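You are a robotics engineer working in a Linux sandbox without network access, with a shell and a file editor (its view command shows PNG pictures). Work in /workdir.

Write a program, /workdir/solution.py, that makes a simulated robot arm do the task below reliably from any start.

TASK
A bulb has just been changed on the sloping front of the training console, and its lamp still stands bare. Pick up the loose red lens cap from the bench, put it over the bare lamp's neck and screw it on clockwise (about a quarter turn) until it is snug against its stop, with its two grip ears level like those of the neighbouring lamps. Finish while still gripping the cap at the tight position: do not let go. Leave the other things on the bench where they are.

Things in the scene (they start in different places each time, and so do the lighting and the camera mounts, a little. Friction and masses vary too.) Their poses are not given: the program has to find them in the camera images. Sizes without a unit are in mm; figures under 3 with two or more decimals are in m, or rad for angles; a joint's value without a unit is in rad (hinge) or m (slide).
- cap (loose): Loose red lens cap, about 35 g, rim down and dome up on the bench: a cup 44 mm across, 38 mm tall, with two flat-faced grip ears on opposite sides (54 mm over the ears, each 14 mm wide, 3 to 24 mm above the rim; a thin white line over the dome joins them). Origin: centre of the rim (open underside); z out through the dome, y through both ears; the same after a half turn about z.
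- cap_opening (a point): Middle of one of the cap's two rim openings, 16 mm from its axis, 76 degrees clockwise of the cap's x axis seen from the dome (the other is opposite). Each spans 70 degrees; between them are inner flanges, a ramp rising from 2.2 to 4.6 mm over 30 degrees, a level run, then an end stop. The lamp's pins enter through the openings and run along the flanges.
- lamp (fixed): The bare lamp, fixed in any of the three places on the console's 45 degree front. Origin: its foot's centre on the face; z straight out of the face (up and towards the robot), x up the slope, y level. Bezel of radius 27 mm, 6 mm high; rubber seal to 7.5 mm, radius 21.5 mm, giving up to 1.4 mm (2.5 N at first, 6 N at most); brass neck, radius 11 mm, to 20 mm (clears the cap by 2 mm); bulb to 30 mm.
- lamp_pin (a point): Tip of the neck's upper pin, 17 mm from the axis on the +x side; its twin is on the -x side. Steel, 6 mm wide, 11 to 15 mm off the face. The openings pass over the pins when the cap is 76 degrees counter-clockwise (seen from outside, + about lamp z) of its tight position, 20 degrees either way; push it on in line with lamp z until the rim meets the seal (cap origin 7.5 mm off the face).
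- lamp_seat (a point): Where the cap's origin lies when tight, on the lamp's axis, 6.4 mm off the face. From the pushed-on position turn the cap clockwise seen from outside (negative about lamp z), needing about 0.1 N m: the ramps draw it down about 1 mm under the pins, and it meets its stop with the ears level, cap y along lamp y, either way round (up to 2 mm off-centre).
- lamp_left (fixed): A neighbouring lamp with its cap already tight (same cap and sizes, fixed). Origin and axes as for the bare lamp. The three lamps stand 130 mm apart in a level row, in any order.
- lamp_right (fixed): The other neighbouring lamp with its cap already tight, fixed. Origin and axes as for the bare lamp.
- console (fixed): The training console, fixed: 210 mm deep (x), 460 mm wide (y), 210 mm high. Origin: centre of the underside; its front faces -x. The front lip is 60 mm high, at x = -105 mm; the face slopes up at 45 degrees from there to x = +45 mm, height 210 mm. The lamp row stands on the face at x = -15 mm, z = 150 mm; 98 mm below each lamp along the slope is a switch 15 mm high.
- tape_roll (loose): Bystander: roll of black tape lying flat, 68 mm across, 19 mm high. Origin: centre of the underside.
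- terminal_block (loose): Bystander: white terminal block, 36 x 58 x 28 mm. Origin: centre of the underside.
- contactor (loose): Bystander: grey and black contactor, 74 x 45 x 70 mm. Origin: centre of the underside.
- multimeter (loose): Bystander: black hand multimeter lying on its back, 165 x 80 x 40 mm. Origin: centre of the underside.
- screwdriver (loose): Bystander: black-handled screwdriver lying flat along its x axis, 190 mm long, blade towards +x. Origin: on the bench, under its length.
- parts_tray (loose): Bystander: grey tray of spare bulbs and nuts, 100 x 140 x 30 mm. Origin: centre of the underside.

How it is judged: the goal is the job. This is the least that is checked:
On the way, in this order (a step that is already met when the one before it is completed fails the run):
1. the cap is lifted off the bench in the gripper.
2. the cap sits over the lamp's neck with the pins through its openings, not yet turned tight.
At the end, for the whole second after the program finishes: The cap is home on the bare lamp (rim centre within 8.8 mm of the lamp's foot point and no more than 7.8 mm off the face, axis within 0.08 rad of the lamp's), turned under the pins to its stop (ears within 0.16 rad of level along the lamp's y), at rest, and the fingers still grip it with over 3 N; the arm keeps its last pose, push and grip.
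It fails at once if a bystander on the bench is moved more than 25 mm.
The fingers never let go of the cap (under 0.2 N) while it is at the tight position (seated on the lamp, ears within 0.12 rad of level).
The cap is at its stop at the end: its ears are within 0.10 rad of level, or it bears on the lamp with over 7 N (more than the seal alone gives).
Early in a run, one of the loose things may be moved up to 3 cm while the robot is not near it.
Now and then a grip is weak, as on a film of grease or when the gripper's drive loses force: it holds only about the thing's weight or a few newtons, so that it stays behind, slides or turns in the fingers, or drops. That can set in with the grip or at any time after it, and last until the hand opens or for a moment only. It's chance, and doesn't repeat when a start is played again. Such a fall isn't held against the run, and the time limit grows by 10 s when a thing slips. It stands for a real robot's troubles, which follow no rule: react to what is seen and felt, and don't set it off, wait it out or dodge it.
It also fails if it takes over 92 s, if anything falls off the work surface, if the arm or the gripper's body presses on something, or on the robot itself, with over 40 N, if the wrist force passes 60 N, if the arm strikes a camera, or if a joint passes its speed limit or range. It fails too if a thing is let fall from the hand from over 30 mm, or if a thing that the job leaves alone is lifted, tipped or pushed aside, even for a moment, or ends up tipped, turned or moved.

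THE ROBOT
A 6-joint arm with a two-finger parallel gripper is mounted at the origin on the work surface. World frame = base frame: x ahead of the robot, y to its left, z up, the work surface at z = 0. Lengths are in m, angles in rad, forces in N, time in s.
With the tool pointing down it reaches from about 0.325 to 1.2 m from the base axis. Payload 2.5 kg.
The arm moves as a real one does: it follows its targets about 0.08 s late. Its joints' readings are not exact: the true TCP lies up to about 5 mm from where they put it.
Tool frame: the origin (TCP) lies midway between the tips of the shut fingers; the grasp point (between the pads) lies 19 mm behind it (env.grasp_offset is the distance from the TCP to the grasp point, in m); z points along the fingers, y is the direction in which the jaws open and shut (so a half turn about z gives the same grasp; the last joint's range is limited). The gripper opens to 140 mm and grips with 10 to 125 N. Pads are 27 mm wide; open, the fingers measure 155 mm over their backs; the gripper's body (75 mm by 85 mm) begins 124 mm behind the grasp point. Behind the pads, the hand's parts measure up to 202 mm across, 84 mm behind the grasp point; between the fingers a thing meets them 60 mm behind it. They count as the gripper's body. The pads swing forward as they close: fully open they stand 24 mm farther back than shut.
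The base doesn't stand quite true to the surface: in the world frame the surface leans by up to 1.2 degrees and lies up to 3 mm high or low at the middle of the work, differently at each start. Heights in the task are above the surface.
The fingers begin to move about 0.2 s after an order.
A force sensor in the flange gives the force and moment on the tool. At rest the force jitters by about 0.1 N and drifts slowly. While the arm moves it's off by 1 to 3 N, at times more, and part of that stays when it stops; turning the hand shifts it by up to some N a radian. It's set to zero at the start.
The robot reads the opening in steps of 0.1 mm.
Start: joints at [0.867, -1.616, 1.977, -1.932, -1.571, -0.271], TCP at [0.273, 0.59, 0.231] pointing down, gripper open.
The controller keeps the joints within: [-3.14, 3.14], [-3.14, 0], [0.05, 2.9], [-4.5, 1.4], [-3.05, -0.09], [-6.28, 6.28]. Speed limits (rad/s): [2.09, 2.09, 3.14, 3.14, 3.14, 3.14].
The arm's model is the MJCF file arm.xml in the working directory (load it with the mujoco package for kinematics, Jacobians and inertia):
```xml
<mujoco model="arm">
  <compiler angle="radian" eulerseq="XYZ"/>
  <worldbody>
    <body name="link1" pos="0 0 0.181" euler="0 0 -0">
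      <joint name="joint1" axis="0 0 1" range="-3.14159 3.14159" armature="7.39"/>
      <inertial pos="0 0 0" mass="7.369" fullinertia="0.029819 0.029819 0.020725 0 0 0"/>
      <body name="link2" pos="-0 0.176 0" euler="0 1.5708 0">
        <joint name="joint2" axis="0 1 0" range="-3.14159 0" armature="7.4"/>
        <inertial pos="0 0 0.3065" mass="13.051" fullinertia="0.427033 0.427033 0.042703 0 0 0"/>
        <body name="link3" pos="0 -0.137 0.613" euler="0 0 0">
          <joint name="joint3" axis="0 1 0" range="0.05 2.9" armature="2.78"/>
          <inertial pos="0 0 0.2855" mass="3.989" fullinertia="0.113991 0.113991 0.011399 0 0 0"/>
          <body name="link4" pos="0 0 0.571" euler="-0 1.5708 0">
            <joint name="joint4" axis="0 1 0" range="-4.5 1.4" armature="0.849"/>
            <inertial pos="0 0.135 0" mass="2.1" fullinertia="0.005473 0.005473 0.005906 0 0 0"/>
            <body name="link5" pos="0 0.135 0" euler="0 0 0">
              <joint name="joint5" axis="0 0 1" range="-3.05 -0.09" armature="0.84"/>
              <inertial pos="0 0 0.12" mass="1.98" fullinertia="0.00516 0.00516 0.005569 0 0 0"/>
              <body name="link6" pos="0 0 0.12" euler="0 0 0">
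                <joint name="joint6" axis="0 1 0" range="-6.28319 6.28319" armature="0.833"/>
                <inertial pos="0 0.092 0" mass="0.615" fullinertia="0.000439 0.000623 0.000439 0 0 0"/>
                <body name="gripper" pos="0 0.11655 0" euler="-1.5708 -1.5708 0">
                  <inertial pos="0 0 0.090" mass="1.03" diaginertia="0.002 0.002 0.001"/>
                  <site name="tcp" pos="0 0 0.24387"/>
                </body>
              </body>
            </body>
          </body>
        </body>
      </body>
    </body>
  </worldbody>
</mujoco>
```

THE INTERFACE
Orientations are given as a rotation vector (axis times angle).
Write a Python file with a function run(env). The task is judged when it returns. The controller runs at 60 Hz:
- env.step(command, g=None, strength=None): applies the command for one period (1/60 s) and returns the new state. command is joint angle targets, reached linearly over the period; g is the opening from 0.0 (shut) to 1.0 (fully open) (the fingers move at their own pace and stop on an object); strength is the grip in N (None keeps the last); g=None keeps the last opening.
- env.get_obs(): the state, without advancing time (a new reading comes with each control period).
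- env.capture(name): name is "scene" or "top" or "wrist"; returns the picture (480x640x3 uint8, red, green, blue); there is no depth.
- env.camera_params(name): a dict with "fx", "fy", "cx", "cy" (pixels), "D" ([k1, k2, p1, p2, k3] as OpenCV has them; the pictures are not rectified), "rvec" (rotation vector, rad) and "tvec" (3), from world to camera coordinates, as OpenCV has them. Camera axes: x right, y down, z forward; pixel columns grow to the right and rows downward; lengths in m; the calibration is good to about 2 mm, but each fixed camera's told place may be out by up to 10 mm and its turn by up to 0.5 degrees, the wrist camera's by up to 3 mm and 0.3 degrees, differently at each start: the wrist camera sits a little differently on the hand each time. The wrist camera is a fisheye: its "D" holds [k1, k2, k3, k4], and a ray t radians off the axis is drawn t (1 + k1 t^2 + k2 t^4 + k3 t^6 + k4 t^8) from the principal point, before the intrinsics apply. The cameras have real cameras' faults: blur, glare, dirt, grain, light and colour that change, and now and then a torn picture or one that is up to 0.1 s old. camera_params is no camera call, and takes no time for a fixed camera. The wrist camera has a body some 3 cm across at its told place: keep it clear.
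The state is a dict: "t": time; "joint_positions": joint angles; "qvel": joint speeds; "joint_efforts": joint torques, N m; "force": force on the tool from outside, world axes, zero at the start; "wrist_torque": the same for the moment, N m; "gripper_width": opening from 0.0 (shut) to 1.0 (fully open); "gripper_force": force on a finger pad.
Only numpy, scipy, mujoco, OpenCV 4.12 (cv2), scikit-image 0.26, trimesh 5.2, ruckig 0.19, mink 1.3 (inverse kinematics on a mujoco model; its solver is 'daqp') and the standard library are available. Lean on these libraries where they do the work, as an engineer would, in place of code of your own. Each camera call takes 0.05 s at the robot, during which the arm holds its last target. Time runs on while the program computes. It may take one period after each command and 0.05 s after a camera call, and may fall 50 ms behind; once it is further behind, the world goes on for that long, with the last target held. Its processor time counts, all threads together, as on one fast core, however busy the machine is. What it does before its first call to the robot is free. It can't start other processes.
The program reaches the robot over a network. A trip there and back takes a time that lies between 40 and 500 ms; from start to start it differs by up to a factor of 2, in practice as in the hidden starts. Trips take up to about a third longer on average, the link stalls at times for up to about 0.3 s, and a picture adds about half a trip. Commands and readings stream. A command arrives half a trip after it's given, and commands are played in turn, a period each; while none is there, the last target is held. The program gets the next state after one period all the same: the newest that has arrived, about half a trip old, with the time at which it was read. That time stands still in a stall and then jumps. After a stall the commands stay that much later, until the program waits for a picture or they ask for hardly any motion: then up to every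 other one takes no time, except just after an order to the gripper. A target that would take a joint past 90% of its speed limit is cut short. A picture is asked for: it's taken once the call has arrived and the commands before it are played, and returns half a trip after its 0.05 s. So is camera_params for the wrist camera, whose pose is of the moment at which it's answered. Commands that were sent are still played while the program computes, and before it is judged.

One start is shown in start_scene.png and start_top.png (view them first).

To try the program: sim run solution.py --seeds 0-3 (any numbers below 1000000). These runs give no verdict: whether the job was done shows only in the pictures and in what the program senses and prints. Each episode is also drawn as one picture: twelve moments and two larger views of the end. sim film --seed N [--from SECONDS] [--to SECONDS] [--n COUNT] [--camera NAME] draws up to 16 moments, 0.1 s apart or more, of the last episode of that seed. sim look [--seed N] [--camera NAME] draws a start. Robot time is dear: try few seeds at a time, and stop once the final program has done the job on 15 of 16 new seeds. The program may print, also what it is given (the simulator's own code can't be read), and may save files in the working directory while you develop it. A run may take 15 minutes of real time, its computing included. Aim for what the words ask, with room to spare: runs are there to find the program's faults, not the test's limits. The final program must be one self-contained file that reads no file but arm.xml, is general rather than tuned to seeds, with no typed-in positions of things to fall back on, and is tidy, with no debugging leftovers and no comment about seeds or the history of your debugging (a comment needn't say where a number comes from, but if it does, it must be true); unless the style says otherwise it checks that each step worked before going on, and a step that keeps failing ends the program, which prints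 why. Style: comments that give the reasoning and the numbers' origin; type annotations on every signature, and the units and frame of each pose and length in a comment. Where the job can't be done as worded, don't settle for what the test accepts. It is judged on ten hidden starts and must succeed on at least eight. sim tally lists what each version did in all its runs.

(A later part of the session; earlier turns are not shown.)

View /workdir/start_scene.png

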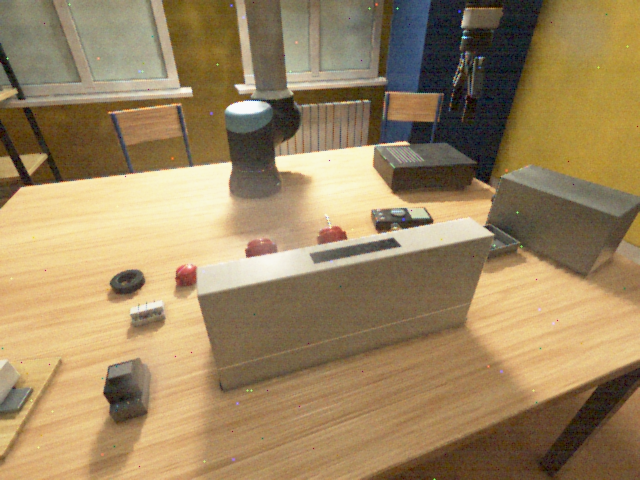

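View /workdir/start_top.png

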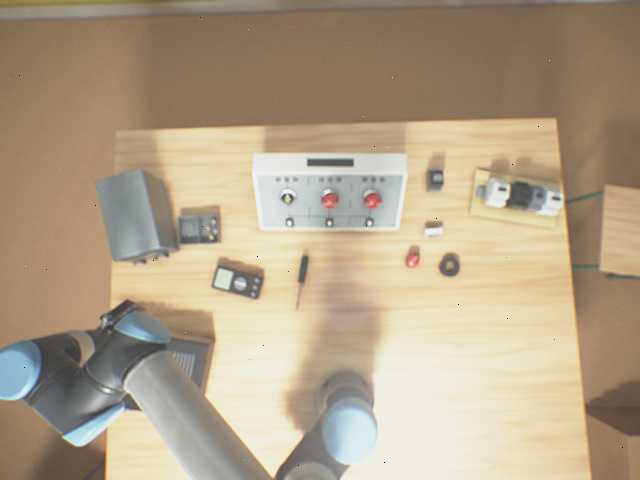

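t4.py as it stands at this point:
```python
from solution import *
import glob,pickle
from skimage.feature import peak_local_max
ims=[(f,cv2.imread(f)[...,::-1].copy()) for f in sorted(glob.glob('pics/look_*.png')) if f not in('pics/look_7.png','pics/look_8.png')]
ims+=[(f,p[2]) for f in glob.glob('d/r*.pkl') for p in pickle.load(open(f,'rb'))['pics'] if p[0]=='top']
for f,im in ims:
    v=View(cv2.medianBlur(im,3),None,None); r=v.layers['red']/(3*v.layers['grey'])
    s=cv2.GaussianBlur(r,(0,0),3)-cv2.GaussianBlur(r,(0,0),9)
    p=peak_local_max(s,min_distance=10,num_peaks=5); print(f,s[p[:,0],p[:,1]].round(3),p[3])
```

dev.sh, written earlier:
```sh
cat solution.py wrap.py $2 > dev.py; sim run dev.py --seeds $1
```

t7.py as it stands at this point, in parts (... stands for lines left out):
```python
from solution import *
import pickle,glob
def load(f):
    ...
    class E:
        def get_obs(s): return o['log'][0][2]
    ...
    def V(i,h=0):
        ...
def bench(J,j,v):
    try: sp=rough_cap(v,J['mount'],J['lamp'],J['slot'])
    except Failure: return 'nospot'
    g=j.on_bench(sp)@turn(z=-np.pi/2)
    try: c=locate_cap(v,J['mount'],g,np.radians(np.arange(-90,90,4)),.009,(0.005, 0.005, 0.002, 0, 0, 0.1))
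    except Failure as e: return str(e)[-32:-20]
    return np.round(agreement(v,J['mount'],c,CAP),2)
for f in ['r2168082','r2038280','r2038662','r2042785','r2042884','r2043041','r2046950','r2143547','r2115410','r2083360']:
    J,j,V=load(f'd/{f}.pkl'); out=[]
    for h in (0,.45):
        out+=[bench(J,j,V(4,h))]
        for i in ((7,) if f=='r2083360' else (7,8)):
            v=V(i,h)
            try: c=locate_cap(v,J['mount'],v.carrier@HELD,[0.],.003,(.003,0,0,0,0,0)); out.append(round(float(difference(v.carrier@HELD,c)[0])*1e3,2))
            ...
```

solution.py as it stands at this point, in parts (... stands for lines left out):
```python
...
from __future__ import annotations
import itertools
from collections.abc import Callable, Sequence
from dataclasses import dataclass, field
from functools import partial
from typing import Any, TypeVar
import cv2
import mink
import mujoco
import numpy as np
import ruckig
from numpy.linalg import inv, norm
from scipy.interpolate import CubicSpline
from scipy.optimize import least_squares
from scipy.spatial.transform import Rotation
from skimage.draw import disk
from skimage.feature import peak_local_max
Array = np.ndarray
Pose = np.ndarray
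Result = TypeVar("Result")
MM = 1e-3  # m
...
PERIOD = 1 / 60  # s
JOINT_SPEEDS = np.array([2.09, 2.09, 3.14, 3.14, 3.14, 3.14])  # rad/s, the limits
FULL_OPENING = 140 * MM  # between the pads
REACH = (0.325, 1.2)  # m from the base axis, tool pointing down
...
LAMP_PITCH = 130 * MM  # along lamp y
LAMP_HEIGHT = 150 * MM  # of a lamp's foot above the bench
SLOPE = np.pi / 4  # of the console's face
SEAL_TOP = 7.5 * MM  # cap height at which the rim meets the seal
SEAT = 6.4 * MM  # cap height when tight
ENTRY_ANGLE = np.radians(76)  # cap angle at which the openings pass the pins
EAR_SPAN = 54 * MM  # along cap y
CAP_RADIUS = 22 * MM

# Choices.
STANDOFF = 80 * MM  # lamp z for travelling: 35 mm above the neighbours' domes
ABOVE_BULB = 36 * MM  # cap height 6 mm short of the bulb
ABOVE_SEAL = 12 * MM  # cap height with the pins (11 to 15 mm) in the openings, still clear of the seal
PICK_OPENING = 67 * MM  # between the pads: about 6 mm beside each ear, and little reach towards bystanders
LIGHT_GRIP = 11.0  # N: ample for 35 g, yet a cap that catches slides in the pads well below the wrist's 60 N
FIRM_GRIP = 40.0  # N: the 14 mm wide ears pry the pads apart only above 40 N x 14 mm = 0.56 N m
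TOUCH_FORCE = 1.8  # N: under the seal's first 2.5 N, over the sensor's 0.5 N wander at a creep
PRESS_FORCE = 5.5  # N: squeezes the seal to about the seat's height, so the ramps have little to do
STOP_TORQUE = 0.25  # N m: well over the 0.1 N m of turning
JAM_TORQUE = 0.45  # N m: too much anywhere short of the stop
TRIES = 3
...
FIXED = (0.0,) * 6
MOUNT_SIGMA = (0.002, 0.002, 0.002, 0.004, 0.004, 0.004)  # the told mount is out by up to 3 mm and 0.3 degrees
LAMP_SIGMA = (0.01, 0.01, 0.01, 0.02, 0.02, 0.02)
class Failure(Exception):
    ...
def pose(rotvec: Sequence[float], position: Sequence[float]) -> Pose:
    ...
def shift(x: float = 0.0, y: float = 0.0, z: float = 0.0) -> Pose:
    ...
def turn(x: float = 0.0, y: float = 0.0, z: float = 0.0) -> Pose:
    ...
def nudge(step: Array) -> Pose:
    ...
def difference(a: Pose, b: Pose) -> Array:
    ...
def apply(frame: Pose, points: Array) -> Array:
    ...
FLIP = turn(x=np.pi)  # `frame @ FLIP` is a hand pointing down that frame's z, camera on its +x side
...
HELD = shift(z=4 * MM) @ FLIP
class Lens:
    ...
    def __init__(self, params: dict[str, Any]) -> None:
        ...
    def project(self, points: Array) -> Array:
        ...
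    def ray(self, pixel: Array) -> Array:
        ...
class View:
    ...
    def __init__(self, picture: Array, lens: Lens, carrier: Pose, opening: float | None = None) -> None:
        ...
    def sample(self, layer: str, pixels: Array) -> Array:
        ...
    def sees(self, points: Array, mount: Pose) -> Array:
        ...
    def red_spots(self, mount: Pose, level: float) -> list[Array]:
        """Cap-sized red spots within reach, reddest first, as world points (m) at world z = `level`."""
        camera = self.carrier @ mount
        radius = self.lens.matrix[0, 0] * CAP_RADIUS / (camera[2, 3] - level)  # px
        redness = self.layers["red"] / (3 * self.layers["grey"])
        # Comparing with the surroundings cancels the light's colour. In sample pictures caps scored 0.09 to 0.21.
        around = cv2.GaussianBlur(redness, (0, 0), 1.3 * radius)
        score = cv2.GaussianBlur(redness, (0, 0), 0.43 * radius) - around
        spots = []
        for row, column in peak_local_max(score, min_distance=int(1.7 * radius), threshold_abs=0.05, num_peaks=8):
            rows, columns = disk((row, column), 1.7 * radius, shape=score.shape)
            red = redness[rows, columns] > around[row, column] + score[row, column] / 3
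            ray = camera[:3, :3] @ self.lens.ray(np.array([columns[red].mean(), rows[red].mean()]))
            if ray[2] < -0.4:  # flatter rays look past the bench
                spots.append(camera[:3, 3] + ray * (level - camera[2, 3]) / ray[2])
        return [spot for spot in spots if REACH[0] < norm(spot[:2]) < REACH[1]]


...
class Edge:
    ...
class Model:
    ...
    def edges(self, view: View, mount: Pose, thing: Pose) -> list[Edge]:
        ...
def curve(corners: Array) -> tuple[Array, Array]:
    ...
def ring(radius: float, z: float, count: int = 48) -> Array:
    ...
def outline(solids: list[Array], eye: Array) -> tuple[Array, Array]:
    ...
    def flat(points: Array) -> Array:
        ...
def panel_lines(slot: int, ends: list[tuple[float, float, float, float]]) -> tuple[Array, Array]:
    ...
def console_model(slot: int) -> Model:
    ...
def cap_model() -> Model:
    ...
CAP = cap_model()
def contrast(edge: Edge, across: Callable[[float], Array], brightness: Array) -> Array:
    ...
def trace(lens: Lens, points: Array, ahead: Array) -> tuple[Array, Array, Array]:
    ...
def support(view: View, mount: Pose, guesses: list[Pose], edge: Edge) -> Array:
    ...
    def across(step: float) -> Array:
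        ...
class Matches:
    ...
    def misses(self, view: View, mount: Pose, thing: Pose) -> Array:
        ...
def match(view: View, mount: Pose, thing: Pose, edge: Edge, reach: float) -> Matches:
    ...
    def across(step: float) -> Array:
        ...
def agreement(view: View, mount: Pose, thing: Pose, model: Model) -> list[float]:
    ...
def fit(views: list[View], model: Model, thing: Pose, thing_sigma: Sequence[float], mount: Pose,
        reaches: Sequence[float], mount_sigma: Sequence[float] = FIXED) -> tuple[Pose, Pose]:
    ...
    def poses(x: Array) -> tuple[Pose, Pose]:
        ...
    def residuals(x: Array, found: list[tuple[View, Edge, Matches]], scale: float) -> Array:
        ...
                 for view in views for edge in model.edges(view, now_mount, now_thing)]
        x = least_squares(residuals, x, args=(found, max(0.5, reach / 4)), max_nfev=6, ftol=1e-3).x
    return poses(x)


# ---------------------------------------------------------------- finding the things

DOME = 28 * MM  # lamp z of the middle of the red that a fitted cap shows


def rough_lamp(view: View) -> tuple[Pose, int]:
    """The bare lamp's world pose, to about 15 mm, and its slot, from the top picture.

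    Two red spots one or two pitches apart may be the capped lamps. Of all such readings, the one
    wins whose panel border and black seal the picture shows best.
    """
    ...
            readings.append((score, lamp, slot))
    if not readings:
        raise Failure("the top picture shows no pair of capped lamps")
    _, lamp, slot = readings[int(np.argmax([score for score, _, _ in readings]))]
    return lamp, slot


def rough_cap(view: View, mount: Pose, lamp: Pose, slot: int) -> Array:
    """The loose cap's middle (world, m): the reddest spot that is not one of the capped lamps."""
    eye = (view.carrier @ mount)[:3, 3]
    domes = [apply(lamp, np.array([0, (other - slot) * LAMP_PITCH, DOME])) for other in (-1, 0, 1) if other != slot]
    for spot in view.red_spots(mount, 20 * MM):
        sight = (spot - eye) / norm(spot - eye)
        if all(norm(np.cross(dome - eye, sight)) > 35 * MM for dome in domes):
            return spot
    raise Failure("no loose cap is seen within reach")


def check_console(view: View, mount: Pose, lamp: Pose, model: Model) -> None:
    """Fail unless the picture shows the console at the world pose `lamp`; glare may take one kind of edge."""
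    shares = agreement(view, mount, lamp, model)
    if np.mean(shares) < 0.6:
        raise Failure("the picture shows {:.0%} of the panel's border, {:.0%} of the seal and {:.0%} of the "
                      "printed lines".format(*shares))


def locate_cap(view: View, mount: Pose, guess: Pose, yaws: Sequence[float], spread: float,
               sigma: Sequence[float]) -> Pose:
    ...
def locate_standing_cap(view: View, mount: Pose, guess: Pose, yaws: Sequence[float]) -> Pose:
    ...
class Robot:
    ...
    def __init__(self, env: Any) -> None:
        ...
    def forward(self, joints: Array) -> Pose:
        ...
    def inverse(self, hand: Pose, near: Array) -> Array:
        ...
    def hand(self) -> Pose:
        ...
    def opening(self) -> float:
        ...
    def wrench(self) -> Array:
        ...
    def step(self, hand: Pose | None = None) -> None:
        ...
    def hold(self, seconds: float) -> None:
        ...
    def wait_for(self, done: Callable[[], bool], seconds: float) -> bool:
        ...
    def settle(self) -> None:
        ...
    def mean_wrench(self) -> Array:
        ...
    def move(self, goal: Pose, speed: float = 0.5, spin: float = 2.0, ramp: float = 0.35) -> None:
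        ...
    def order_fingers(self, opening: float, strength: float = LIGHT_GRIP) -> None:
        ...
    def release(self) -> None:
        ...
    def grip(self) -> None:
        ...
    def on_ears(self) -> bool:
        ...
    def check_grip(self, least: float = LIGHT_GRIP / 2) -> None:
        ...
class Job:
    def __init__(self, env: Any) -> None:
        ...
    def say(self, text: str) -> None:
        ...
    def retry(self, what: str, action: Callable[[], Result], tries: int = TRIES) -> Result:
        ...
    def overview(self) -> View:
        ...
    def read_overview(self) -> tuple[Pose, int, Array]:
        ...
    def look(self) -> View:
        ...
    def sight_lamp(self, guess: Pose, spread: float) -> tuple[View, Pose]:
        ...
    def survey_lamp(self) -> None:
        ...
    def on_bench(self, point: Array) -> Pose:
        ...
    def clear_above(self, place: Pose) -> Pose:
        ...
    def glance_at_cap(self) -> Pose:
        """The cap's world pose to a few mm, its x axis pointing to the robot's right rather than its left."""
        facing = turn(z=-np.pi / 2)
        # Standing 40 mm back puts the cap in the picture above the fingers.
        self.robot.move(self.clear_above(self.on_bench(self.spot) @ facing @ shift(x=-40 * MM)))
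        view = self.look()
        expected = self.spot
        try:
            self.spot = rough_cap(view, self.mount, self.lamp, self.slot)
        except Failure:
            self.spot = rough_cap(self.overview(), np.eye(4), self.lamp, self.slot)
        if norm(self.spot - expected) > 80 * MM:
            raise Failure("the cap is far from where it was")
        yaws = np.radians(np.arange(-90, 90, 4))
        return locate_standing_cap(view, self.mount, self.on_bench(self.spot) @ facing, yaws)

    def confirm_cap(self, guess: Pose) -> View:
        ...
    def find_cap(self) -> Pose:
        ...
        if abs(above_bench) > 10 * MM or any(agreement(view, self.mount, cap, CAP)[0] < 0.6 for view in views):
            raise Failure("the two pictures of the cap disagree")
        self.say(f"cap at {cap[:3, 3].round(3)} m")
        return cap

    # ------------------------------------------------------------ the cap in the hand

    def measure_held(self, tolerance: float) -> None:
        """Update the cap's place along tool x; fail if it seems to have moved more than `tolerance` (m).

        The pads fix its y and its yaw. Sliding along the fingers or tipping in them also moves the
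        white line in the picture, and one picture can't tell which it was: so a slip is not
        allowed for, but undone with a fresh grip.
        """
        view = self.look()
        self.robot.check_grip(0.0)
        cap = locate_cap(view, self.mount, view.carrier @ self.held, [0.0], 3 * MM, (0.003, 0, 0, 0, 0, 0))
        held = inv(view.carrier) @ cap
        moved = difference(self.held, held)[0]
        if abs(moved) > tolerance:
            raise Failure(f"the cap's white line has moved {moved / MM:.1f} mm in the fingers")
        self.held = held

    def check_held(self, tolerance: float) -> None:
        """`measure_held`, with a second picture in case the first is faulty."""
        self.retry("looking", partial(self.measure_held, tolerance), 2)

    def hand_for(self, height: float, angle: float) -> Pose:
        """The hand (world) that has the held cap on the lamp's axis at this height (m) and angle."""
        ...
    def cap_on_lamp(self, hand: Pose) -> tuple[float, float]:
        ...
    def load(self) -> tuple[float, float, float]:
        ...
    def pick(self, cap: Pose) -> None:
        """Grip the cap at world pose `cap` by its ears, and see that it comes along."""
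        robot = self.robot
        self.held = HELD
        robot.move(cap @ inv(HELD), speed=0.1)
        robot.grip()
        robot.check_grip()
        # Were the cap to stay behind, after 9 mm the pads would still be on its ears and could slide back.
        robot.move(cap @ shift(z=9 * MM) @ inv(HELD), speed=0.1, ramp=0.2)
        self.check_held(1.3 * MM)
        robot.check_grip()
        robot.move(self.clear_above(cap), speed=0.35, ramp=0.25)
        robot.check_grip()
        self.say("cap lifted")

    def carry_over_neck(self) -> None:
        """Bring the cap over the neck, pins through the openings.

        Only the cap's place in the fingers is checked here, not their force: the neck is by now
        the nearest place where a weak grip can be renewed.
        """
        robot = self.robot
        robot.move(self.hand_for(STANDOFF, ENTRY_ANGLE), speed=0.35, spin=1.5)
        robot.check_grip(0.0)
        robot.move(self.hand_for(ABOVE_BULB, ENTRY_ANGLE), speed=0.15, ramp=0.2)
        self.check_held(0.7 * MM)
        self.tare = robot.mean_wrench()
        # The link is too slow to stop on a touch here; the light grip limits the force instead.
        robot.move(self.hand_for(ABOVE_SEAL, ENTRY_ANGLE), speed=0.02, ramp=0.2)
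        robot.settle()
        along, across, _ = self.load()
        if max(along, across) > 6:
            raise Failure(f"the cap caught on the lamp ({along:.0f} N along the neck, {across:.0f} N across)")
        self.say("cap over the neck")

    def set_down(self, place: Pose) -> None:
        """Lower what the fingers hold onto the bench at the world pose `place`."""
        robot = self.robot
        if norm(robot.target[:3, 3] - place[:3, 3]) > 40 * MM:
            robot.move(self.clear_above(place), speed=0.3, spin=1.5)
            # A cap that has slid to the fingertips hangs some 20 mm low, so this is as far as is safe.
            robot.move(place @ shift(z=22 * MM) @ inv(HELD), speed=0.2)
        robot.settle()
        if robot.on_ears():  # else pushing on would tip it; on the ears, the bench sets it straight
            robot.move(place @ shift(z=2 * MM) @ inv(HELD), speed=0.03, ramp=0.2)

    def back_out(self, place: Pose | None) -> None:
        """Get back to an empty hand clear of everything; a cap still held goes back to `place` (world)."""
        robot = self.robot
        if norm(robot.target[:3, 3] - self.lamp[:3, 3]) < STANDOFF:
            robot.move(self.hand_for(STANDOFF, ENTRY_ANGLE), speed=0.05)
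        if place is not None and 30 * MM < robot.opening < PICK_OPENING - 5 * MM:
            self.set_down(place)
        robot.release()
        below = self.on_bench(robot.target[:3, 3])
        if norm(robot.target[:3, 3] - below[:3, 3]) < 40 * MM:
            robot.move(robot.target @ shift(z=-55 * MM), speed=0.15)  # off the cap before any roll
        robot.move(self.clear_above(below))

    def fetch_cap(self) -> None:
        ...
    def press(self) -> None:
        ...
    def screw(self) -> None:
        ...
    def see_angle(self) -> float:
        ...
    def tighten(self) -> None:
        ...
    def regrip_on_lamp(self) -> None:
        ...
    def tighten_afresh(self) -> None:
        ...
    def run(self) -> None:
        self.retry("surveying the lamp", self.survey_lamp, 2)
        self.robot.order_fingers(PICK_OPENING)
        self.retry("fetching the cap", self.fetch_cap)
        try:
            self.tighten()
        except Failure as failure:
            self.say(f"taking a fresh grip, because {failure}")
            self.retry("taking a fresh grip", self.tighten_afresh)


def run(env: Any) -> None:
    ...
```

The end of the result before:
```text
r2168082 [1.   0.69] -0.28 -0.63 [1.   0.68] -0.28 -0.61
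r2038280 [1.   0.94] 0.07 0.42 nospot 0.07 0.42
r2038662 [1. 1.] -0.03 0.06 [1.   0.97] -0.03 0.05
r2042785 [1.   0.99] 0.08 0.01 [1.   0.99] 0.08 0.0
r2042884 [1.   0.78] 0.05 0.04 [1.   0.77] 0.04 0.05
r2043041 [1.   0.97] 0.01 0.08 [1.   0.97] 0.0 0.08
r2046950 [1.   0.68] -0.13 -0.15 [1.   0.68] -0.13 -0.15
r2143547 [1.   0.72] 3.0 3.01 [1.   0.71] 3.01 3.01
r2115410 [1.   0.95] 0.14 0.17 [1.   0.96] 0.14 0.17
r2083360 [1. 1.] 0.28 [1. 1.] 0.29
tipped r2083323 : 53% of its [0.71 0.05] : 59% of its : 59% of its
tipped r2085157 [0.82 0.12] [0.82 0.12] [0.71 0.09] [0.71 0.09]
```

```bash
cd /workdir; sed -i 's/        self.check_held(0.7 \* MM)/        self.check_held(1 * MM)  # a change of light alone moves the line by up to 0.4 mm/; s/threshold_abs=0.05/threshold_abs=0.04/' solution.py; sim run solution.py --seeds 2008; sim run solution.py --seeds 3000-3015 | grep -v -e "bare lamp" -e "cap at" -e printed -e "cap lifted" -e "over the neck" -e drawn; ls -t pics | head -2
```

```text
seed 2008: ran (35.38 s, 0.08 s of it while the program computed)
  peaks (forces smoothed over 0.04 s; joint_speed as a share of its limit): {'wrist_N': 5.41, 'joint_speed': 0.65}
  printed:
    [  8.3 s] bare lamp at [0.679 0.22  0.144] m
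    [ 15.5 s] cap at [ 0.415 -0.344 -0.004] m
    [ 19.3 s] cap lifted
    [ 25.0 s] cap over the neck
    [ 28.1 s] seal felt 7.1 mm off the face
    [ 33.8 s] cap tight: ears -0.7 degrees off level, 0.30 N m against the stop, push 5.3 N, grip 46 N
seed 2008 drawn, picture: /workdir/pics/film_50_2008.png
1 run
seed 3000: ran (37.55 s, 0.08 s of it while the program computed)
  peaks (forces smoothed over 0.04 s; joint_speed as a share of its limit): {'wrist_N': 5.34, 'joint_speed': 0.64}
    [ 29.7 s] seal felt 6.5 mm off the face
    [ 35.8 s] cap tight: ears -1.3 degrees off level, 0.27 N m against the stop, push 5.3 N, grip 46 N
seed 3001: ran (36.13 s, 0.12 s of it while the program computed)
  peaks (forces smoothed over 0.04 s; joint_speed as a share of its limit): {'wrist_N': 5.43, 'joint_speed': 0.65}
    [ 28.7 s] seal felt 6.9 mm off the face
    [ 34.5 s] cap tight: ears -1.0 degrees off level, 0.30 N m against the stop, push 5.0 N, grip 46 N
seed 3002: ran (31.93 s, 0.08 s of it while the program computed)
  peaks (forces smoothed over 0.04 s; joint_speed as a share of its limit): {'wrist_N': 2.54, 'joint_speed': 0.63}
    [ 10.9 s] looking again, because the cap is far from where it was
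    [ 12.8 s] looking again, because the cap is far from where it was
    [ 16.0 s] fetching the cap again, because the cap is far from where it was
    [ 18.1 s] looking again, because the cap is far from where it was
    [ 19.9 s] looking again, because the cap is far from where it was
    [ 23.1 s] fetching the cap again, because the cap is far from where it was
    [ 25.2 s] looking again, because the cap is far from where it was
    [ 27.1 s] looking again, because the cap is far from where it was
    Stopped, because the cap is far from where it was
seed 3003: ran (73.93 s, 0.08 s of it while the program computed)
  peaks (forces smoothed over 0.04 s; joint_speed as a share of its limit): {'wrist_N': 44.8, 'joint_speed': 0.64}
    [ 22.1 s] fetching the cap again, because the grip is weak or lost: the fingers read 21.5 mm and 0.0 N
    [ 36.6 s] looking again, because the cap's white line has moved 2.5 mm in the fingers
    [ 46.7 s] fetching the cap again, because the cap's white line has moved 2.5 mm in the fingers
    [ 66.5 s] seal felt 7.0 mm off the face
    [ 72.3 s] cap tight: ears -0.8 degrees off level, 0.28 N m against the stop, push 5.4 N, grip 46 N
seed 3004: ran (50.27 s, 0.07 s of it while the program computed)
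  peaks (forces smoothed over 0.04 s; joint_speed as a share of its limit): {'wrist_N': 5.35, 'joint_speed': 0.65}
    [ 18.8 s] looking again, because the cap's white line has moved 3.0 mm in the fingers
    [ 23.6 s] fetching the cap again, because the cap's white line has moved 2.9 mm in the fingers
    [ 43.0 s] seal felt 7.4 mm off the face
    [ 48.6 s] cap tight: ears -0.5 degrees off level, 0.30 N m against the stop, push 5.5 N, grip 46 N
seed 3005: ran (35.29 s, 0.09 s of it while the program computed)
  peaks (forces smoothed over 0.04 s; joint_speed as a share of its limit): {'wrist_N': 5.48, 'joint_speed': 0.64}
    [ 27.9 s] seal felt 7.2 mm off the face
    [ 33.7 s] cap tight: ears -0.1 degrees off level, 0.29 N m against the stop, push 5.8 N, grip 46 N
seed 3006: ran (37.09 s, 0.08 s of it while the program computed)
  peaks (forces smoothed over 0.04 s; joint_speed as a share of its limit): {'wrist_N': 5.43, 'joint_speed': 0.63}
    [ 29.4 s] seal felt 6.5 mm off the face
    [ 35.4 s] cap tight: ears -1.1 degrees off level, 0.28 N m against the stop, push 5.3 N, grip 46 N
seed 3007: ran (34.23 s, 0.07 s of it while the program computed)
  peaks (forces smoothed over 0.04 s; joint_speed as a share of its limit): {'wrist_N': 5.4, 'joint_speed': 0.63}
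    [ 26.9 s] seal felt 6.8 mm off the face
    [ 32.6 s] cap tight: ears -0.9 degrees off level, 0.27 N m against the stop, push 5.5 N, grip 46 N
seed 3008: ran (35.14 s, 0.07 s of it while the program computed)
  peaks (forces smoothed over 0.04 s; joint_speed as a share of its limit): {'wrist_N': 5.41, 'joint_speed': 0.65}
    [ 27.7 s] seal felt 7.3 mm off the face
    [ 33.5 s] cap tight: ears -0.4 degrees off level, 0.28 N m against the stop, push 5.6 N, grip 46 N
seed 3009: ran (34.41 s, 0.07 s of it while the program computed)
  peaks (forces smoothed over 0.04 s; joint_speed as a share of its limit): {'wrist_N': 5.26, 'joint_speed': 0.64}
    [ 27.2 s] seal felt 7.0 mm off the face
    [ 32.8 s] cap tight: ears -1.0 degrees off level, 0.28 N m against the stop, push 5.2 N, grip 46 N
seed 3010: ran (36.05 s, 0.09 s of it while the program computed)
  peaks (forces smoothed over 0.04 s; joint_speed as a share of its limit): {'wrist_N': 5.34, 'joint_speed': 0.63}
    [ 28.4 s] seal felt 6.9 mm off the face
    [ 34.4 s] cap tight: ears -1.6 degrees off level, 0.27 N m against the stop, push 5.3 N, grip 46 N
seed 3011: ran (36.88 s, 0.09 s of it while the program computed)
  peaks (forces smoothed over 0.04 s; joint_speed as a share of its limit): {'wrist_N': 5.41, 'joint_speed': 0.63}
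    [ 29.4 s] seal felt 6.7 mm off the face
    [ 35.2 s] cap tight: ears -1.3 degrees off level, 0.24 N m against the stop, push 5.4 N, grip 46 N
seed 3012: ran (40.45 s, 0.09 s of it while the program computed)
  peaks (forces smoothed over 0.04 s; joint_speed as a share of its limit): {'wrist_N': 5.37, 'joint_speed': 0.63}
    [ 26.4 s] taking a fresh grip, because the seal was not felt
    [ 33.4 s] seal felt 7.1 mm off the face
    [ 38.9 s] cap tight: ears -0.9 degrees off level, 0.27 N m against the stop, push 5.7 N, grip 46 N
seed 3013: ran (33.96 s, 0.07 s of it while the program computed)
  peaks (forces smoothed over 0.04 s; joint_speed as a share of its limit): {'wrist_N': 5.27, 'joint_speed': 0.64}
    [ 26.6 s] seal felt 7.4 mm off the face
    [ 32.4 s] cap tight: ears -0.3 degrees off level, 0.31 N m against the stop, push 5.4 N, grip 46 N
seed 3014: ran (33.35 s, 0.07 s of it while the program computed)
  peaks (forces smoothed over 0.04 s; joint_speed as a share of its limit): {'wrist_N': 5.68, 'joint_speed': 0.65}
    [ 26.1 s] seal felt 6.7 mm off the face
    [ 31.8 s] cap tight: ears 0.4 degrees off level, 0.29 N m against the stop, push 5.9 N, grip 46 N
seed 3015: ran (35.18 s, 0.08 s of it while the program computed)
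  peaks (forces smoothed over 0.04 s; joint_speed as a share of its limit): {'wrist_N': 5.5, 'joint_speed': 0.64}
    [ 27.8 s] seal felt 6.5 mm off the face
    [ 33.6 s] cap tight: ears -0.8 degrees off level, 0.25 N m against the stop, push 5.5 N, grip 46 N
16 run
film_66_3015.png
film_66_3014.png
```

```bash
cd /workdir; sh dev.sh 3002 inj_stop.py | grep -e "s\]" -e pkl; f=$(ls -t d/r*.pkl | head -1); python - $f <<'E'
import sys,pickle,cv2,numpy as np
p=pickle.load(open(sys.argv[1],'rb'))['pics']
cv2.imwrite('m.png',np.hstack([x[2][...,::-1] for x in (p[0],p[4],p[5])]))
E
sim film --seed 3003 --from 17.5 --to 22 --n 16 --camera wrist;  sim film --seed 3003 --from 41 --to 47 --n 16 --camera scene
```

View /workdir/m.png

```text
    [  8.6 s] bare lamp at [0.612 0.078 0.148] m
    [ 10.9 s] looking again, because the cap is far from where it was
    [ 12.8 s] looking again, because the cap is far from where it was
    d/r2196337.pkl
picture: /workdir/pics/part_4_3003.png
picture: /workdir/pics/part_5_3003.png
```

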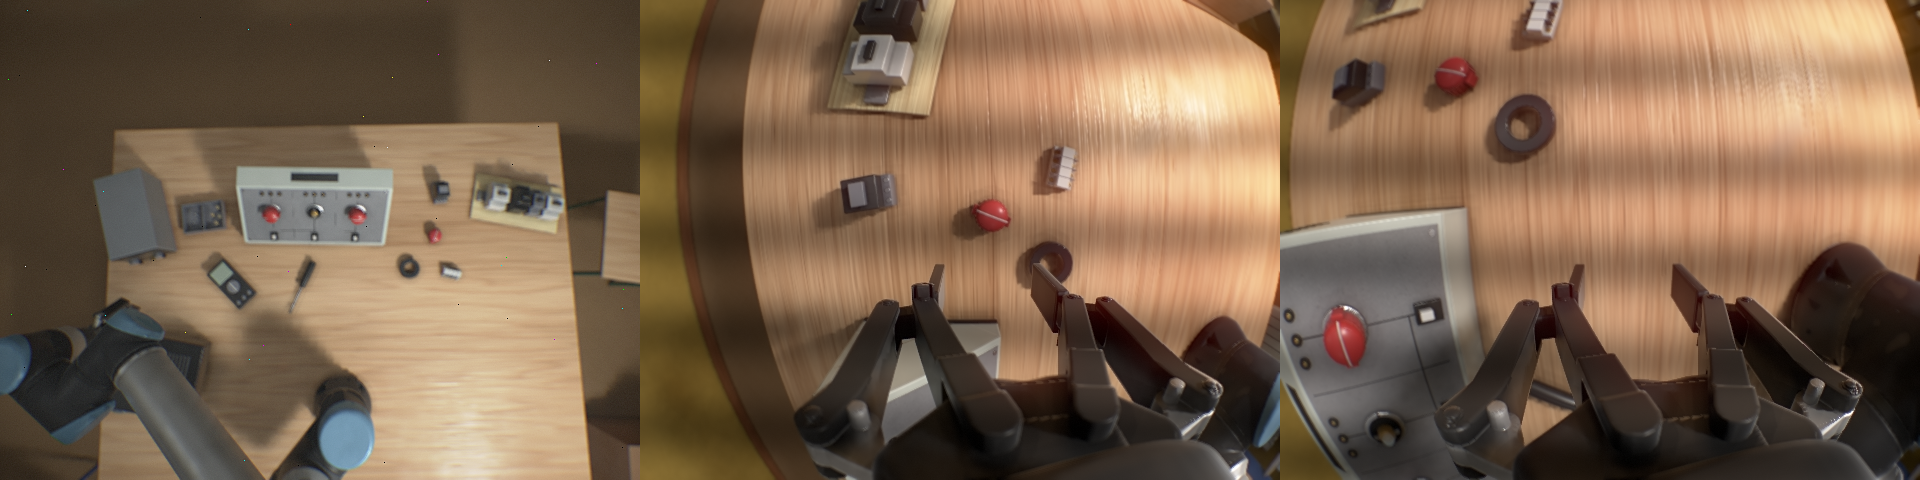

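View /workdir/pics/part_4_3003.png

View /workdir/pics/part_5_3003.png

```bash
cd /workdir; cat > t4.py <<'E'
from solution import *
import glob,pickle
ims=[cv2.imread(f)[...,::-1].copy() for f in sorted(glob.glob('pics/look_*.png')) if f not in('pics/look_7.png','pics/look_8.png')]
P=[pickle.load(open(f,'rb'))['pics'] for f in glob.glob('d/r*.pkl')]
ims+=[p[0][2] for p in P]
for k in (0,.3,.6,1):
    S=[]
    for im in ims:
        v=View(cv2.medianBlur(im,3),None,None); g=v.layers['grey']; r=v.layers['red']/(3*(g+k*g.mean()))*(1+k)
        s=cv2.GaussianBlur(r,(0,0),3)-cv2.GaussianBlur(r,(0,0),9)
        p=peak_local_max(s,min_distance=10,num_peaks=5); S.append(s[p[:,0],p[:,1]])
    S=np.array(S); print(k,S[:,2].min(),S[:,0].max(),S[:,3].max(),(S[:,3]/S[:,2]).max())
    W=[]
    for pp in P:
        if len(pp)>6 and pp[4][0]=='wrist':
            v=View(pp[4][2],None,None); g=v.layers['grey']; r=v.layers['red']/(3*(g+k*g.mean()))*(1+k)
            s=cv2.GaussianBlur(r,(0,0),8)-cv2.GaussianBlur(r,(0,0),24); W.append((s[100:260,280:420].max(),s[290:,380:].max()))
    W=np.array(W); print('   wrist',W[:,0].min(),W[:,0].max(),W[:,1].max())
E
python t4.py
```

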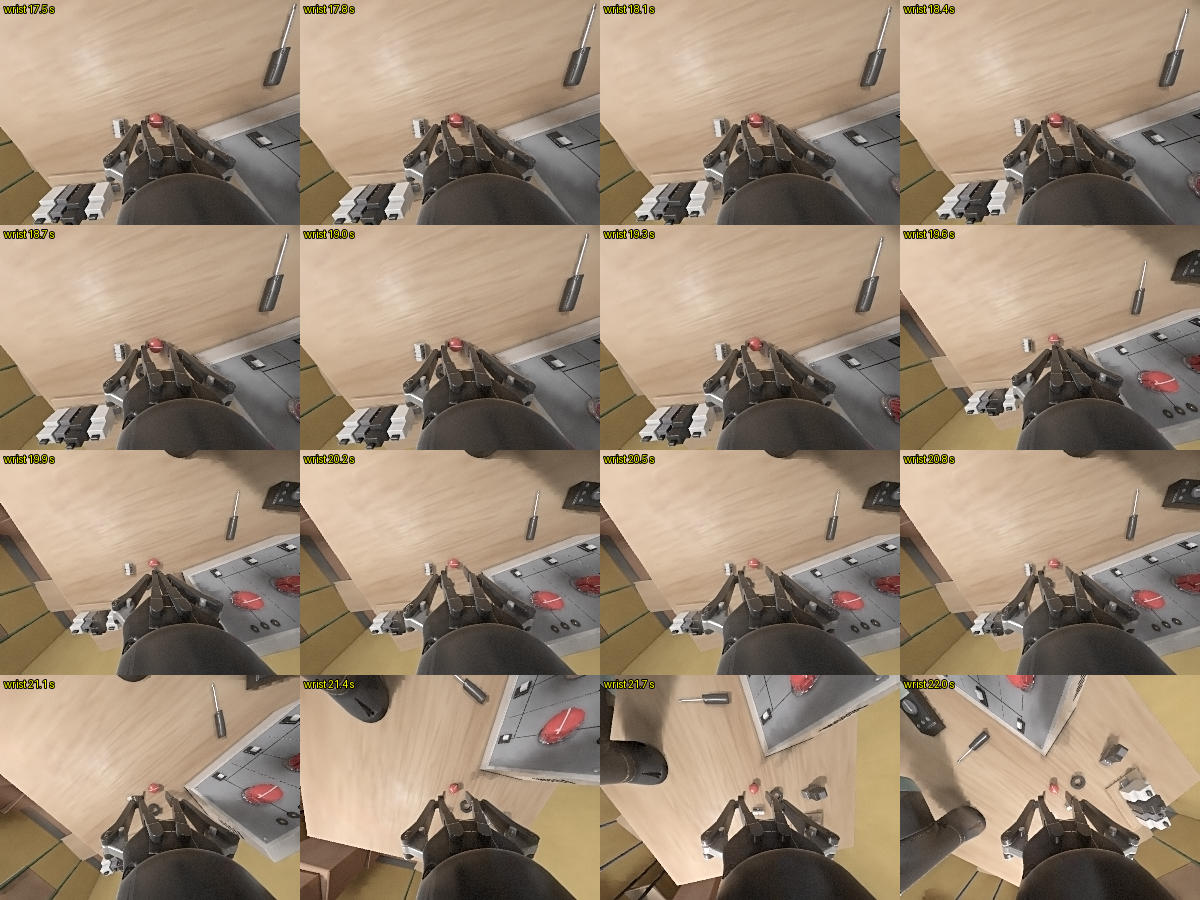

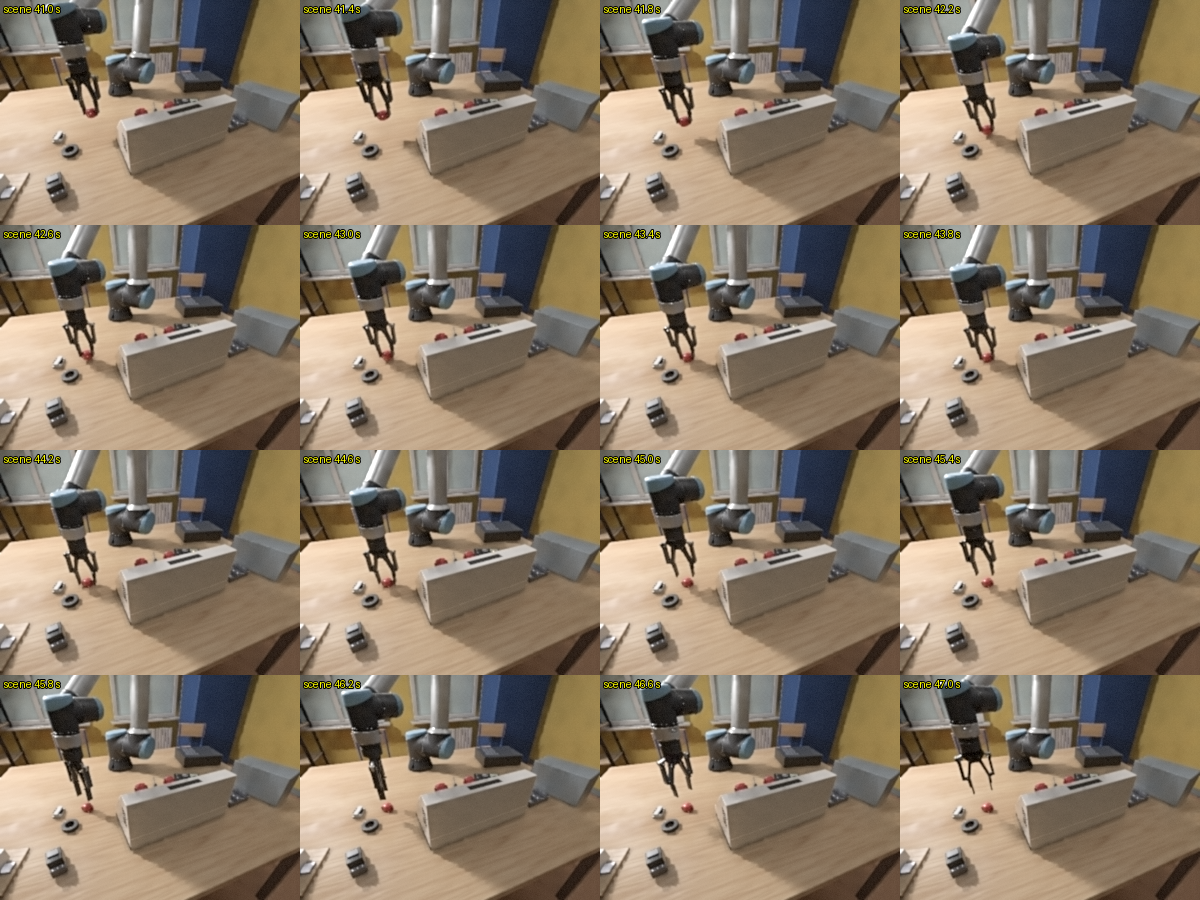

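```text
0 0.096267864 0.21350765 0.09600301 0.7403073
   wrist 0.045895714 0.18320417 0.21052739
0.3 0.091818005 0.19946238 0.07596655 0.5353947
   wrist 0.038801007 0.17807958 0.105239764
0.6 0.08930121 0.19183025 0.07577182 0.55006945
   wrist 0.03685469 0.17605847 0.080068864
1 0.087263316 0.18577178 0.07580364 0.5622769
   wrist 0.03616906 0.17491686 0.065933384
```

```bash
cd /workdir; python - <<'E'
s=open('solution.py').read()
def rep(a,b):
    global s
    assert s.count(a)==1,a; s=s.replace(a,b)
def between(a,b,new):
    global s
    i=s.index(a); j=s.index(b,i); s=s[:i]+new+s[j:]
rep('''        redness = self.layers["red"] / (3 * self.layers["grey"])
        # Comparing with the surroundings cancels the light's colour. In sample pictures caps scored 0.09 to 0.21.
''','''        grey = self.layers["grey"]
        redness = self.layers["red"] / (2 * grey + grey.mean())  # the mean tones down tints in dark patches
        # Comparing with the surroundings cancels the light's colour. In sample top pictures caps scored 0.09 to 0.2.
''')
rep('''        return [spot for spot in spots if REACH[0] < norm(spot[:2]) < REACH[1]]
''','''        # The glossy black fingers can take on a red tint, so what lies behind them is left out.
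        return [spot for spot in spots if REACH[0] < norm(spot[:2]) < REACH[1]
                and self.sees(apply(inv(self.carrier), spot[None]), mount)[0]]
''')
between("def rough_cap(","def check_console(",'''def rough_cap(view: View, mount: Pose, lamp: Pose, slot: int, expected: Array | None = None) -> Array:
    """The loose cap's middle (world, m): the reddest spot that is not one of the capped lamps.

    Spots near the `expected` place (world, m) come first.
    """
    eye = (view.carrier @ mount)[:3, 3]
    domes = [apply(lamp, np.array([0, (other - slot) * LAMP_PITCH, DOME])) for other in (-1, 0, 1) if other != slot]
    spots = [spot for spot in view.red_spots(mount, 20 * MM)
             if all(norm(np.cross(dome - eye, spot - eye)) > 35 * MM * norm(spot - eye) for dome in domes)]
    if not spots:
        raise Failure("no loose cap is seen within reach")
    near = [spot for spot in spots if expected is not None and norm(spot - expected) < NEARBY]
    return (near or spots)[0]


''')
rep("DOME = 28 * MM  # lamp z of the middle of the red that a fitted cap shows\n","DOME = 28 * MM  # lamp z of the middle of the red that a fitted cap shows\nNEARBY = 80 * MM  # on the bench: covers the top camera's error and a cap moved by 30 mm since\n")
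rep("rough_cap(view, self.mount, self.lamp, self.slot)","rough_cap(view, self.mount, self.lamp, self.slot, expected)")
rep("norm(self.spot - expected) > 80 * MM","norm(self.spot - expected) > NEARBY")
between("    def measure_held(","    def check_held(",'''    def see_slip(self) -> float:
        """How far (m) along cap x the white line seems to be from where `held` has it."""
        view = self.look()
        expected = view.carrier @ self.held
        cap = locate_cap(view, self.mount, expected, [0.0], 6 * MM, (0.003, 0, 0, 0, 0, 0))
        return difference(expected, cap)[0]

    def measure_held(self, tolerance: float) -> None:
        """Update the cap's place along tool x; fail if it seems to have moved more than `tolerance` (m).

        The pads fix its y and its yaw. Sliding along the fingers or tipping in them also moves the
        white line in the picture, and one picture can't tell which it was: so a slip is not
        allowed for, but undone with a fresh grip.
        """
        moved = self.see_slip()
        self.robot.check_grip(0.0)
        if abs(moved) > tolerance:
            raise Failure(f"the cap's white line has moved {moved / MM:.1f} mm in the fingers")
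        self.held = self.held @ shift(x=moved)

''')
between("    def set_down(","    def back_out(",'''    def set_down(self, place: Pose) -> None:
        """Lower what the fingers hold to just above the bench at the world pose `place`.

        A cap that has slipped hangs low, and pushing it back up the pads can take 45 N.
        """
        robot = self.robot
        if norm(robot.target[:3, 3] - place[:3, 3]) > 40 * MM:
            robot.move(self.clear_above(place), speed=0.3, spin=1.5)
            robot.move(place @ shift(z=22 * MM) @ inv(HELD), speed=0.2)  # its ears can't hang lower than this
        try:
            # From the camera, 70 mm off the axis and 190 mm back, a slide of 3 mm looks like 1 mm sideways.
            hanging = 3 * abs(self.see_slip())
        except Failure:
            return  # it is askew or gone: let go from here rather than press on it
        spare = difference(place, robot.target @ HELD)[2] - hanging - 1.5 * MM
        if spare > 0 and robot.on_ears():
            robot.move(robot.target @ shift(z=spare), speed=0.03, ramp=0.2)

''')
rep("LIGHT_GRIP = 11.0  # N: ample for 35 g, yet a cap that catches slides in the pads well below the wrist's 60 N","LIGHT_GRIP = 11.0  # N: ample for 35 g; pushed end on, the cap slid in it at 35 to 45 N, under the wrist's 60 N")
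rep('self.retry("fetching the cap", self.fetch_cap)','self.retry("fetching the cap", self.fetch_cap, 4)')
open('solution.py','w').write(s)
E
awk 'length>120' solution.py
cat > t8.py <<'E'
exec(open('t7.py').read().split("for f in ['r2168082'")[0])
for f in sorted(glob.glob('d/r*.pkl')):
    o=pickle.load(open(f,'rb')); L=Lens(o['cams']['top']); v=View(cv2.medianBlur(o['pics'][0][2],3),L,L.told_pose)
    l,s=rough_lamp(v); c=rough_cap(v,np.eye(4),l,s); print(f,s,o['job'].get('slot'),c.round(3),end=' ')
    if len(o['pics'])>5 and 'mount' in o['job'] and '2013987' not in f:
        J,j,V=load(f)
        for h in (0,.3):
            try: print([(np.array(x-c)*1e3).round()[:2].tolist() for x in V(4,h).red_spots(J['mount'],.02)],end=' ')
            except Failure as e: print(e,end='')
    print()
E
python t8.py
```

```text
d/r1989797.pkl -1 -1 [ 0.464 -0.243  0.02 ] [[16.0, 0.0]] [[16.0, 0.0]] 
d/r2012103.pkl 1 None [ 0.563 -0.333  0.02 ] 
d/r2013987.pkl 1 1 [ 0.569 -0.33   0.02 ] 
d/r2015549.pkl 0 0 [ 0.568 -0.327  0.02 ] [[-18.0, -31.0]] [[-18.0, -31.0]] 
d/r2015622.pkl 1 1 [ 0.445 -0.222  0.02 ] [[19.0, -11.0]] [[19.0, -11.0]] 
d/r2015834.pkl 0 0 [ 0.431 -0.353  0.02 ] [[16.0, 11.0]] [[16.0, 11.0]] 
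d/r2017213.pkl 0 0 [ 0.442 -0.353  0.02 ] [[-14.0, 1.0]] [[-14.0, 2.0]] 
d/r2038280.pkl 1 1 [ 0.563 -0.333  0.02 ] [[-2.0, 27.0]] [[-3.0, 27.0]] 
d/r2038662.pkl 1 1 [ 0.569 -0.33   0.02 ] [[6.0, -22.0]] [[6.0, -21.0]] 
d/r2042785.pkl 1 1 [ 0.534 -0.322  0.02 ] [[8.0, -28.0]] [[7.0, -28.0]] 
d/r2042884.pkl 0 0 [ 0.44  -0.375  0.02 ] [[-2.0, 23.0]] [[-2.0, 23.0]] 
d/r2043041.pkl 0 0 [ 0.457 -0.223  0.02 ] [[-4.0, -7.0]] [[-5.0, -6.0]] 
d/r2046950.pkl 0 0 [ 0.431 -0.353  0.02 ] [[17.0, 10.0]] [[17.0, 10.0]] 
d/r2083323.pkl -1 -1 [ 0.555 -0.349  0.02 ] [[-6.0, -9.0]] [[-6.0, -9.0]] 
d/r2083360.pkl 0 0 [ 0.561 -0.326  0.02 ] [[9.0, -10.0]] [[9.0, -10.0]] 
d/r2084126.pkl 0 0 [ 0.464 -0.23   0.02 ] [[4.0, -32.0]] [[3.0, -32.0]] 
d/r2085157.pkl 1 1 [ 0.438 -0.225  0.02 ] [[18.0, -5.0]] [[17.0, -6.0]] 
d/r2088461.pkl 0 0 [ 0.431 -0.353  0.02 ] [[17.0, 10.0]] [[17.0, 10.0]] 
d/r2115410.pkl 0 0 [ 0.457 -0.223  0.02 ] [[-4.0, -7.0]] [[-5.0, -6.0]] 
d/r2121903.pkl 1 1 [ 0.438 -0.225  0.02 ] [[18.0, -5.0]] [[17.0, -6.0]] 
d/r2143547.pkl -1 -1 [ 0.423 -0.367  0.02 ] [[7.0, 31.0]] [[7.0, 31.0]] 
d/r2168082.pkl 1 1 [ 0.425 -0.367  0.02 ] [[-10.0, 23.0]] [[-10.0, 24.0]] 
d/r2196337.pkl 0 0 [ 0.543 -0.319  0.02 ] [[-19.0, 9.0]] [[-20.0, 9.0]]
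```

```bash
cd /workdir; sh dev.sh 3002 inj_slid.py; sim run solution.py --seeds 4000-4015 | grep -v -e "bare lamp" -e "cap at" -e printed -e "cap lifted" -e "over the neck" -e drawn; ls -t pics | head -1
```

```text
seed 3002: ran (71.99 s, 0.17 s of it while the program computed)
  peaks (forces smoothed over 0.04 s; joint_speed as a share of its limit): {'wrist_N': 9.75, 'joint_speed': 0.64}
  printed:
    [  8.6 s] bare lamp at [0.612 0.078 0.148] m
    [ 15.3 s] cap at [ 0.525 -0.311 -0.003] m
    [ 18.4 s] cap lifted
    [ 21.5 s] looking again, because the cap's white line has moved 2.7 mm in the fingers
    [ 31.0 s] fetching the cap again, because the cap's white line has moved 2.7 mm in the fingers
    [ 37.5 s] cap at [ 0.525 -0.31  -0.003] m
    [ 41.5 s] cap lifted
    [ 46.7 s] cap over the neck
    [ 50.2 s] seal felt 6.6 mm off the face
    [ 53.6 s] taking a fresh grip, because the grip is weak or lost: the fingers read 51.7 mm and 1.5 N
    [ 64.7 s] seal felt 7.4 mm off the face
    [ 70.3 s] cap tight: ears -0.9 degrees off level, 0.28 N m against the stop, push 5.6 N, grip 46 N
    d/r2209257.pkl
seed 3002 drawn, picture: /workdir/pics/film_68_3002.png
1 run
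seed 4000: ran (36.34 s, 0.08 s of it while the program computed)
  peaks (forces smoothed over 0.04 s; joint_speed as a share of its limit): {'wrist_N': 5.38, 'joint_speed': 0.63}
    [ 28.9 s] seal felt 6.6 mm off the face
    [ 34.7 s] cap tight: ears -1.2 degrees off level, 0.32 N m against the stop, push 5.0 N, grip 46 N
seed 4001: ran (32.63 s, 0.08 s of it while the program computed)
  peaks (forces smoothed over 0.04 s; joint_speed as a share of its limit): {'wrist_N': 5.4, 'joint_speed': 0.64}
    [ 25.6 s] seal felt 6.6 mm off the face
    [ 31.1 s] cap tight: ears -1.4 degrees off level, 0.27 N m against the stop, push 5.4 N, grip 46 N
seed 4002: ran (36.32 s, 0.07 s of it while the program computed)
  peaks (forces smoothed over 0.04 s; joint_speed as a share of its limit): {'wrist_N': 5.53, 'joint_speed': 0.64}
    [ 28.9 s] seal felt 6.6 mm off the face
    [ 34.7 s] cap tight: ears -1.0 degrees off level, 0.27 N m against the stop, push 5.3 N, grip 46 N
seed 4003: ran (34.97 s, 0.08 s of it while the program computed)
  peaks (forces smoothed over 0.04 s; joint_speed as a share of its limit): {'wrist_N': 5.48, 'joint_speed': 0.63}
    [ 27.6 s] seal felt 7.0 mm off the face
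    [ 33.4 s] cap tight: ears -1.1 degrees off level, 0.28 N m against the stop, push 5.4 N, grip 46 N
seed 4004: ran (49.62 s, 0.07 s of it while the program computed)
  peaks (forces smoothed over 0.04 s; joint_speed as a share of its limit): {'wrist_N': 5.39, 'joint_speed': 0.65}
    [ 18.6 s] looking again, because the cap's white line has moved 3.1 mm in the fingers
    [ 23.3 s] fetching the cap again, because the cap's white line has moved 3.1 mm in the fingers
    [ 42.3 s] seal felt 7.0 mm off the face
    [ 48.0 s] cap tight: ears -1.0 degrees off level, 0.28 N m against the stop, push 5.8 N, grip 46 N
seed 4005: ran (49.51 s, 0.09 s of it while the program computed)
  peaks (forces smoothed over 0.04 s; joint_speed as a share of its limit): {'wrist_N': 5.52, 'joint_speed': 0.63}
    [ 27.5 s] seal felt 6.7 mm off the face
    [ 32.4 s] taking a fresh grip, because the cap is not at its stop: ears 1.4 degrees off level, 0.12 N m against the stop, push 5.3 N, grip 46 N
    [ 43.2 s] seal felt 7.4 mm off the face
    [ 47.9 s] cap tight: ears 3.3 degrees off level, 0.16 N m against the stop, push 5.9 N, grip 46 N
seed 4006: ran (33.64 s, 0.08 s of it while the program computed)
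  peaks (forces smoothed over 0.04 s; joint_speed as a share of its limit): {'wrist_N': 5.35, 'joint_speed': 0.65}
    [ 26.5 s] seal felt 7.1 mm off the face
    [ 32.1 s] cap tight: ears -1.3 degrees off level, 0.28 N m against the stop, push 5.3 N, grip 46 N
seed 4007: ran (35.43 s, 0.08 s of it while the program computed)
  peaks (forces smoothed over 0.04 s; joint_speed as a share of its limit): {'wrist_N': 5.32, 'joint_speed': 0.64}
    [ 28.0 s] seal felt 7.2 mm off the face
    [ 33.8 s] cap tight: ears -1.1 degrees off level, 0.30 N m against the stop, push 4.8 N, grip 46 N
seed 4008: ran (33.12 s, 0.08 s of it while the program computed)
  peaks (forces smoothed over 0.04 s; joint_speed as a share of its limit): {'wrist_N': 5.33, 'joint_speed': 0.63}
    [ 26.0 s] seal felt 6.7 mm off the face
    [ 31.6 s] cap tight: ears -0.8 degrees off level, 0.27 N m against the stop, push 5.6 N, grip 46 N
seed 4009: ran (45.96 s, 0.13 s of it while the program computed)
  peaks (forces smoothed over 0.04 s; joint_speed as a share of its limit): {'wrist_N': 5.43, 'joint_speed': 0.64}
    [ 17.3 s] looking again, because the cap's white line has moved 3.3 mm in the fingers
    [ 21.4 s] fetching the cap again, because the cap's white line has moved 3.2 mm in the fingers
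    [ 38.8 s] seal felt 6.8 mm off the face
    [ 44.4 s] cap tight: ears -0.4 degrees off level, 0.28 N m against the stop, push 5.4 N, grip 46 N
seed 4010: ran (36.09 s, 0.07 s of it while the program computed)
  peaks (forces smoothed over 0.04 s; joint_speed as a share of its limit): {'wrist_N': 5.42, 'joint_speed': 0.63}
    [ 28.6 s] seal felt 6.8 mm off the face
    [ 34.4 s] cap tight: ears -0.8 degrees off level, 0.25 N m against the stop, push 5.6 N, grip 46 N
seed 4011: ran (38.18 s, 0.08 s of it while the program computed)
  peaks (forces smoothed over 0.04 s; joint_speed as a share of its limit): {'wrist_N': 5.98, 'joint_speed': 0.64}
    [ 30.4 s] seal felt 7.6 mm off the face
    [ 36.5 s] cap tight: ears -1.2 degrees off level, 0.30 N m against the stop, push 5.3 N, grip 46 N
seed 4012: ran (35.13 s, 0.08 s of it while the program computed)
  peaks (forces smoothed over 0.04 s; joint_speed as a share of its limit): {'wrist_N': 5.42, 'joint_speed': 0.63}
    [ 27.5 s] seal felt 7.7 mm off the face
    [ 33.5 s] cap tight: ears -0.3 degrees off level, 0.29 N m against the stop, push 4.9 N, grip 46 N
seed 4013: ran (34.37 s, 0.07 s of it while the program computed)
  peaks (forces smoothed over 0.04 s; joint_speed as a share of its limit): {'wrist_N': 5.48, 'joint_speed': 0.64}
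    [ 26.7 s] seal felt 6.9 mm off the face
    [ 32.8 s] cap tight: ears -1.2 degrees off level, 0.29 N m against the stop, push 5.2 N, grip 46 N
seed 4014: ran (37.88 s, 0.09 s of it while the program computed)
  peaks (forces smoothed over 0.04 s; joint_speed as a share of its limit): {'wrist_N': 5.47, 'joint_speed': 0.64}
    [ 30.0 s] seal felt 6.7 mm off the face
    [ 36.2 s] cap tight: ears -0.1 degrees off level, 0.27 N m against the stop, push 5.6 N, grip 46 N
seed 4015: ran (35.73 s, 0.07 s of it while the program computed)
  peaks (forces smoothed over 0.04 s; joint_speed as a share of its limit): {'wrist_N': 5.39, 'joint_speed': 0.65}
    [ 28.2 s] seal felt 7.3 mm off the face
    [ 34.0 s] cap tight: ears -1.3 degrees off level, 0.30 N m against the stop, push 5.2 N, grip 46 N
16 run
film_84_4015.png
```

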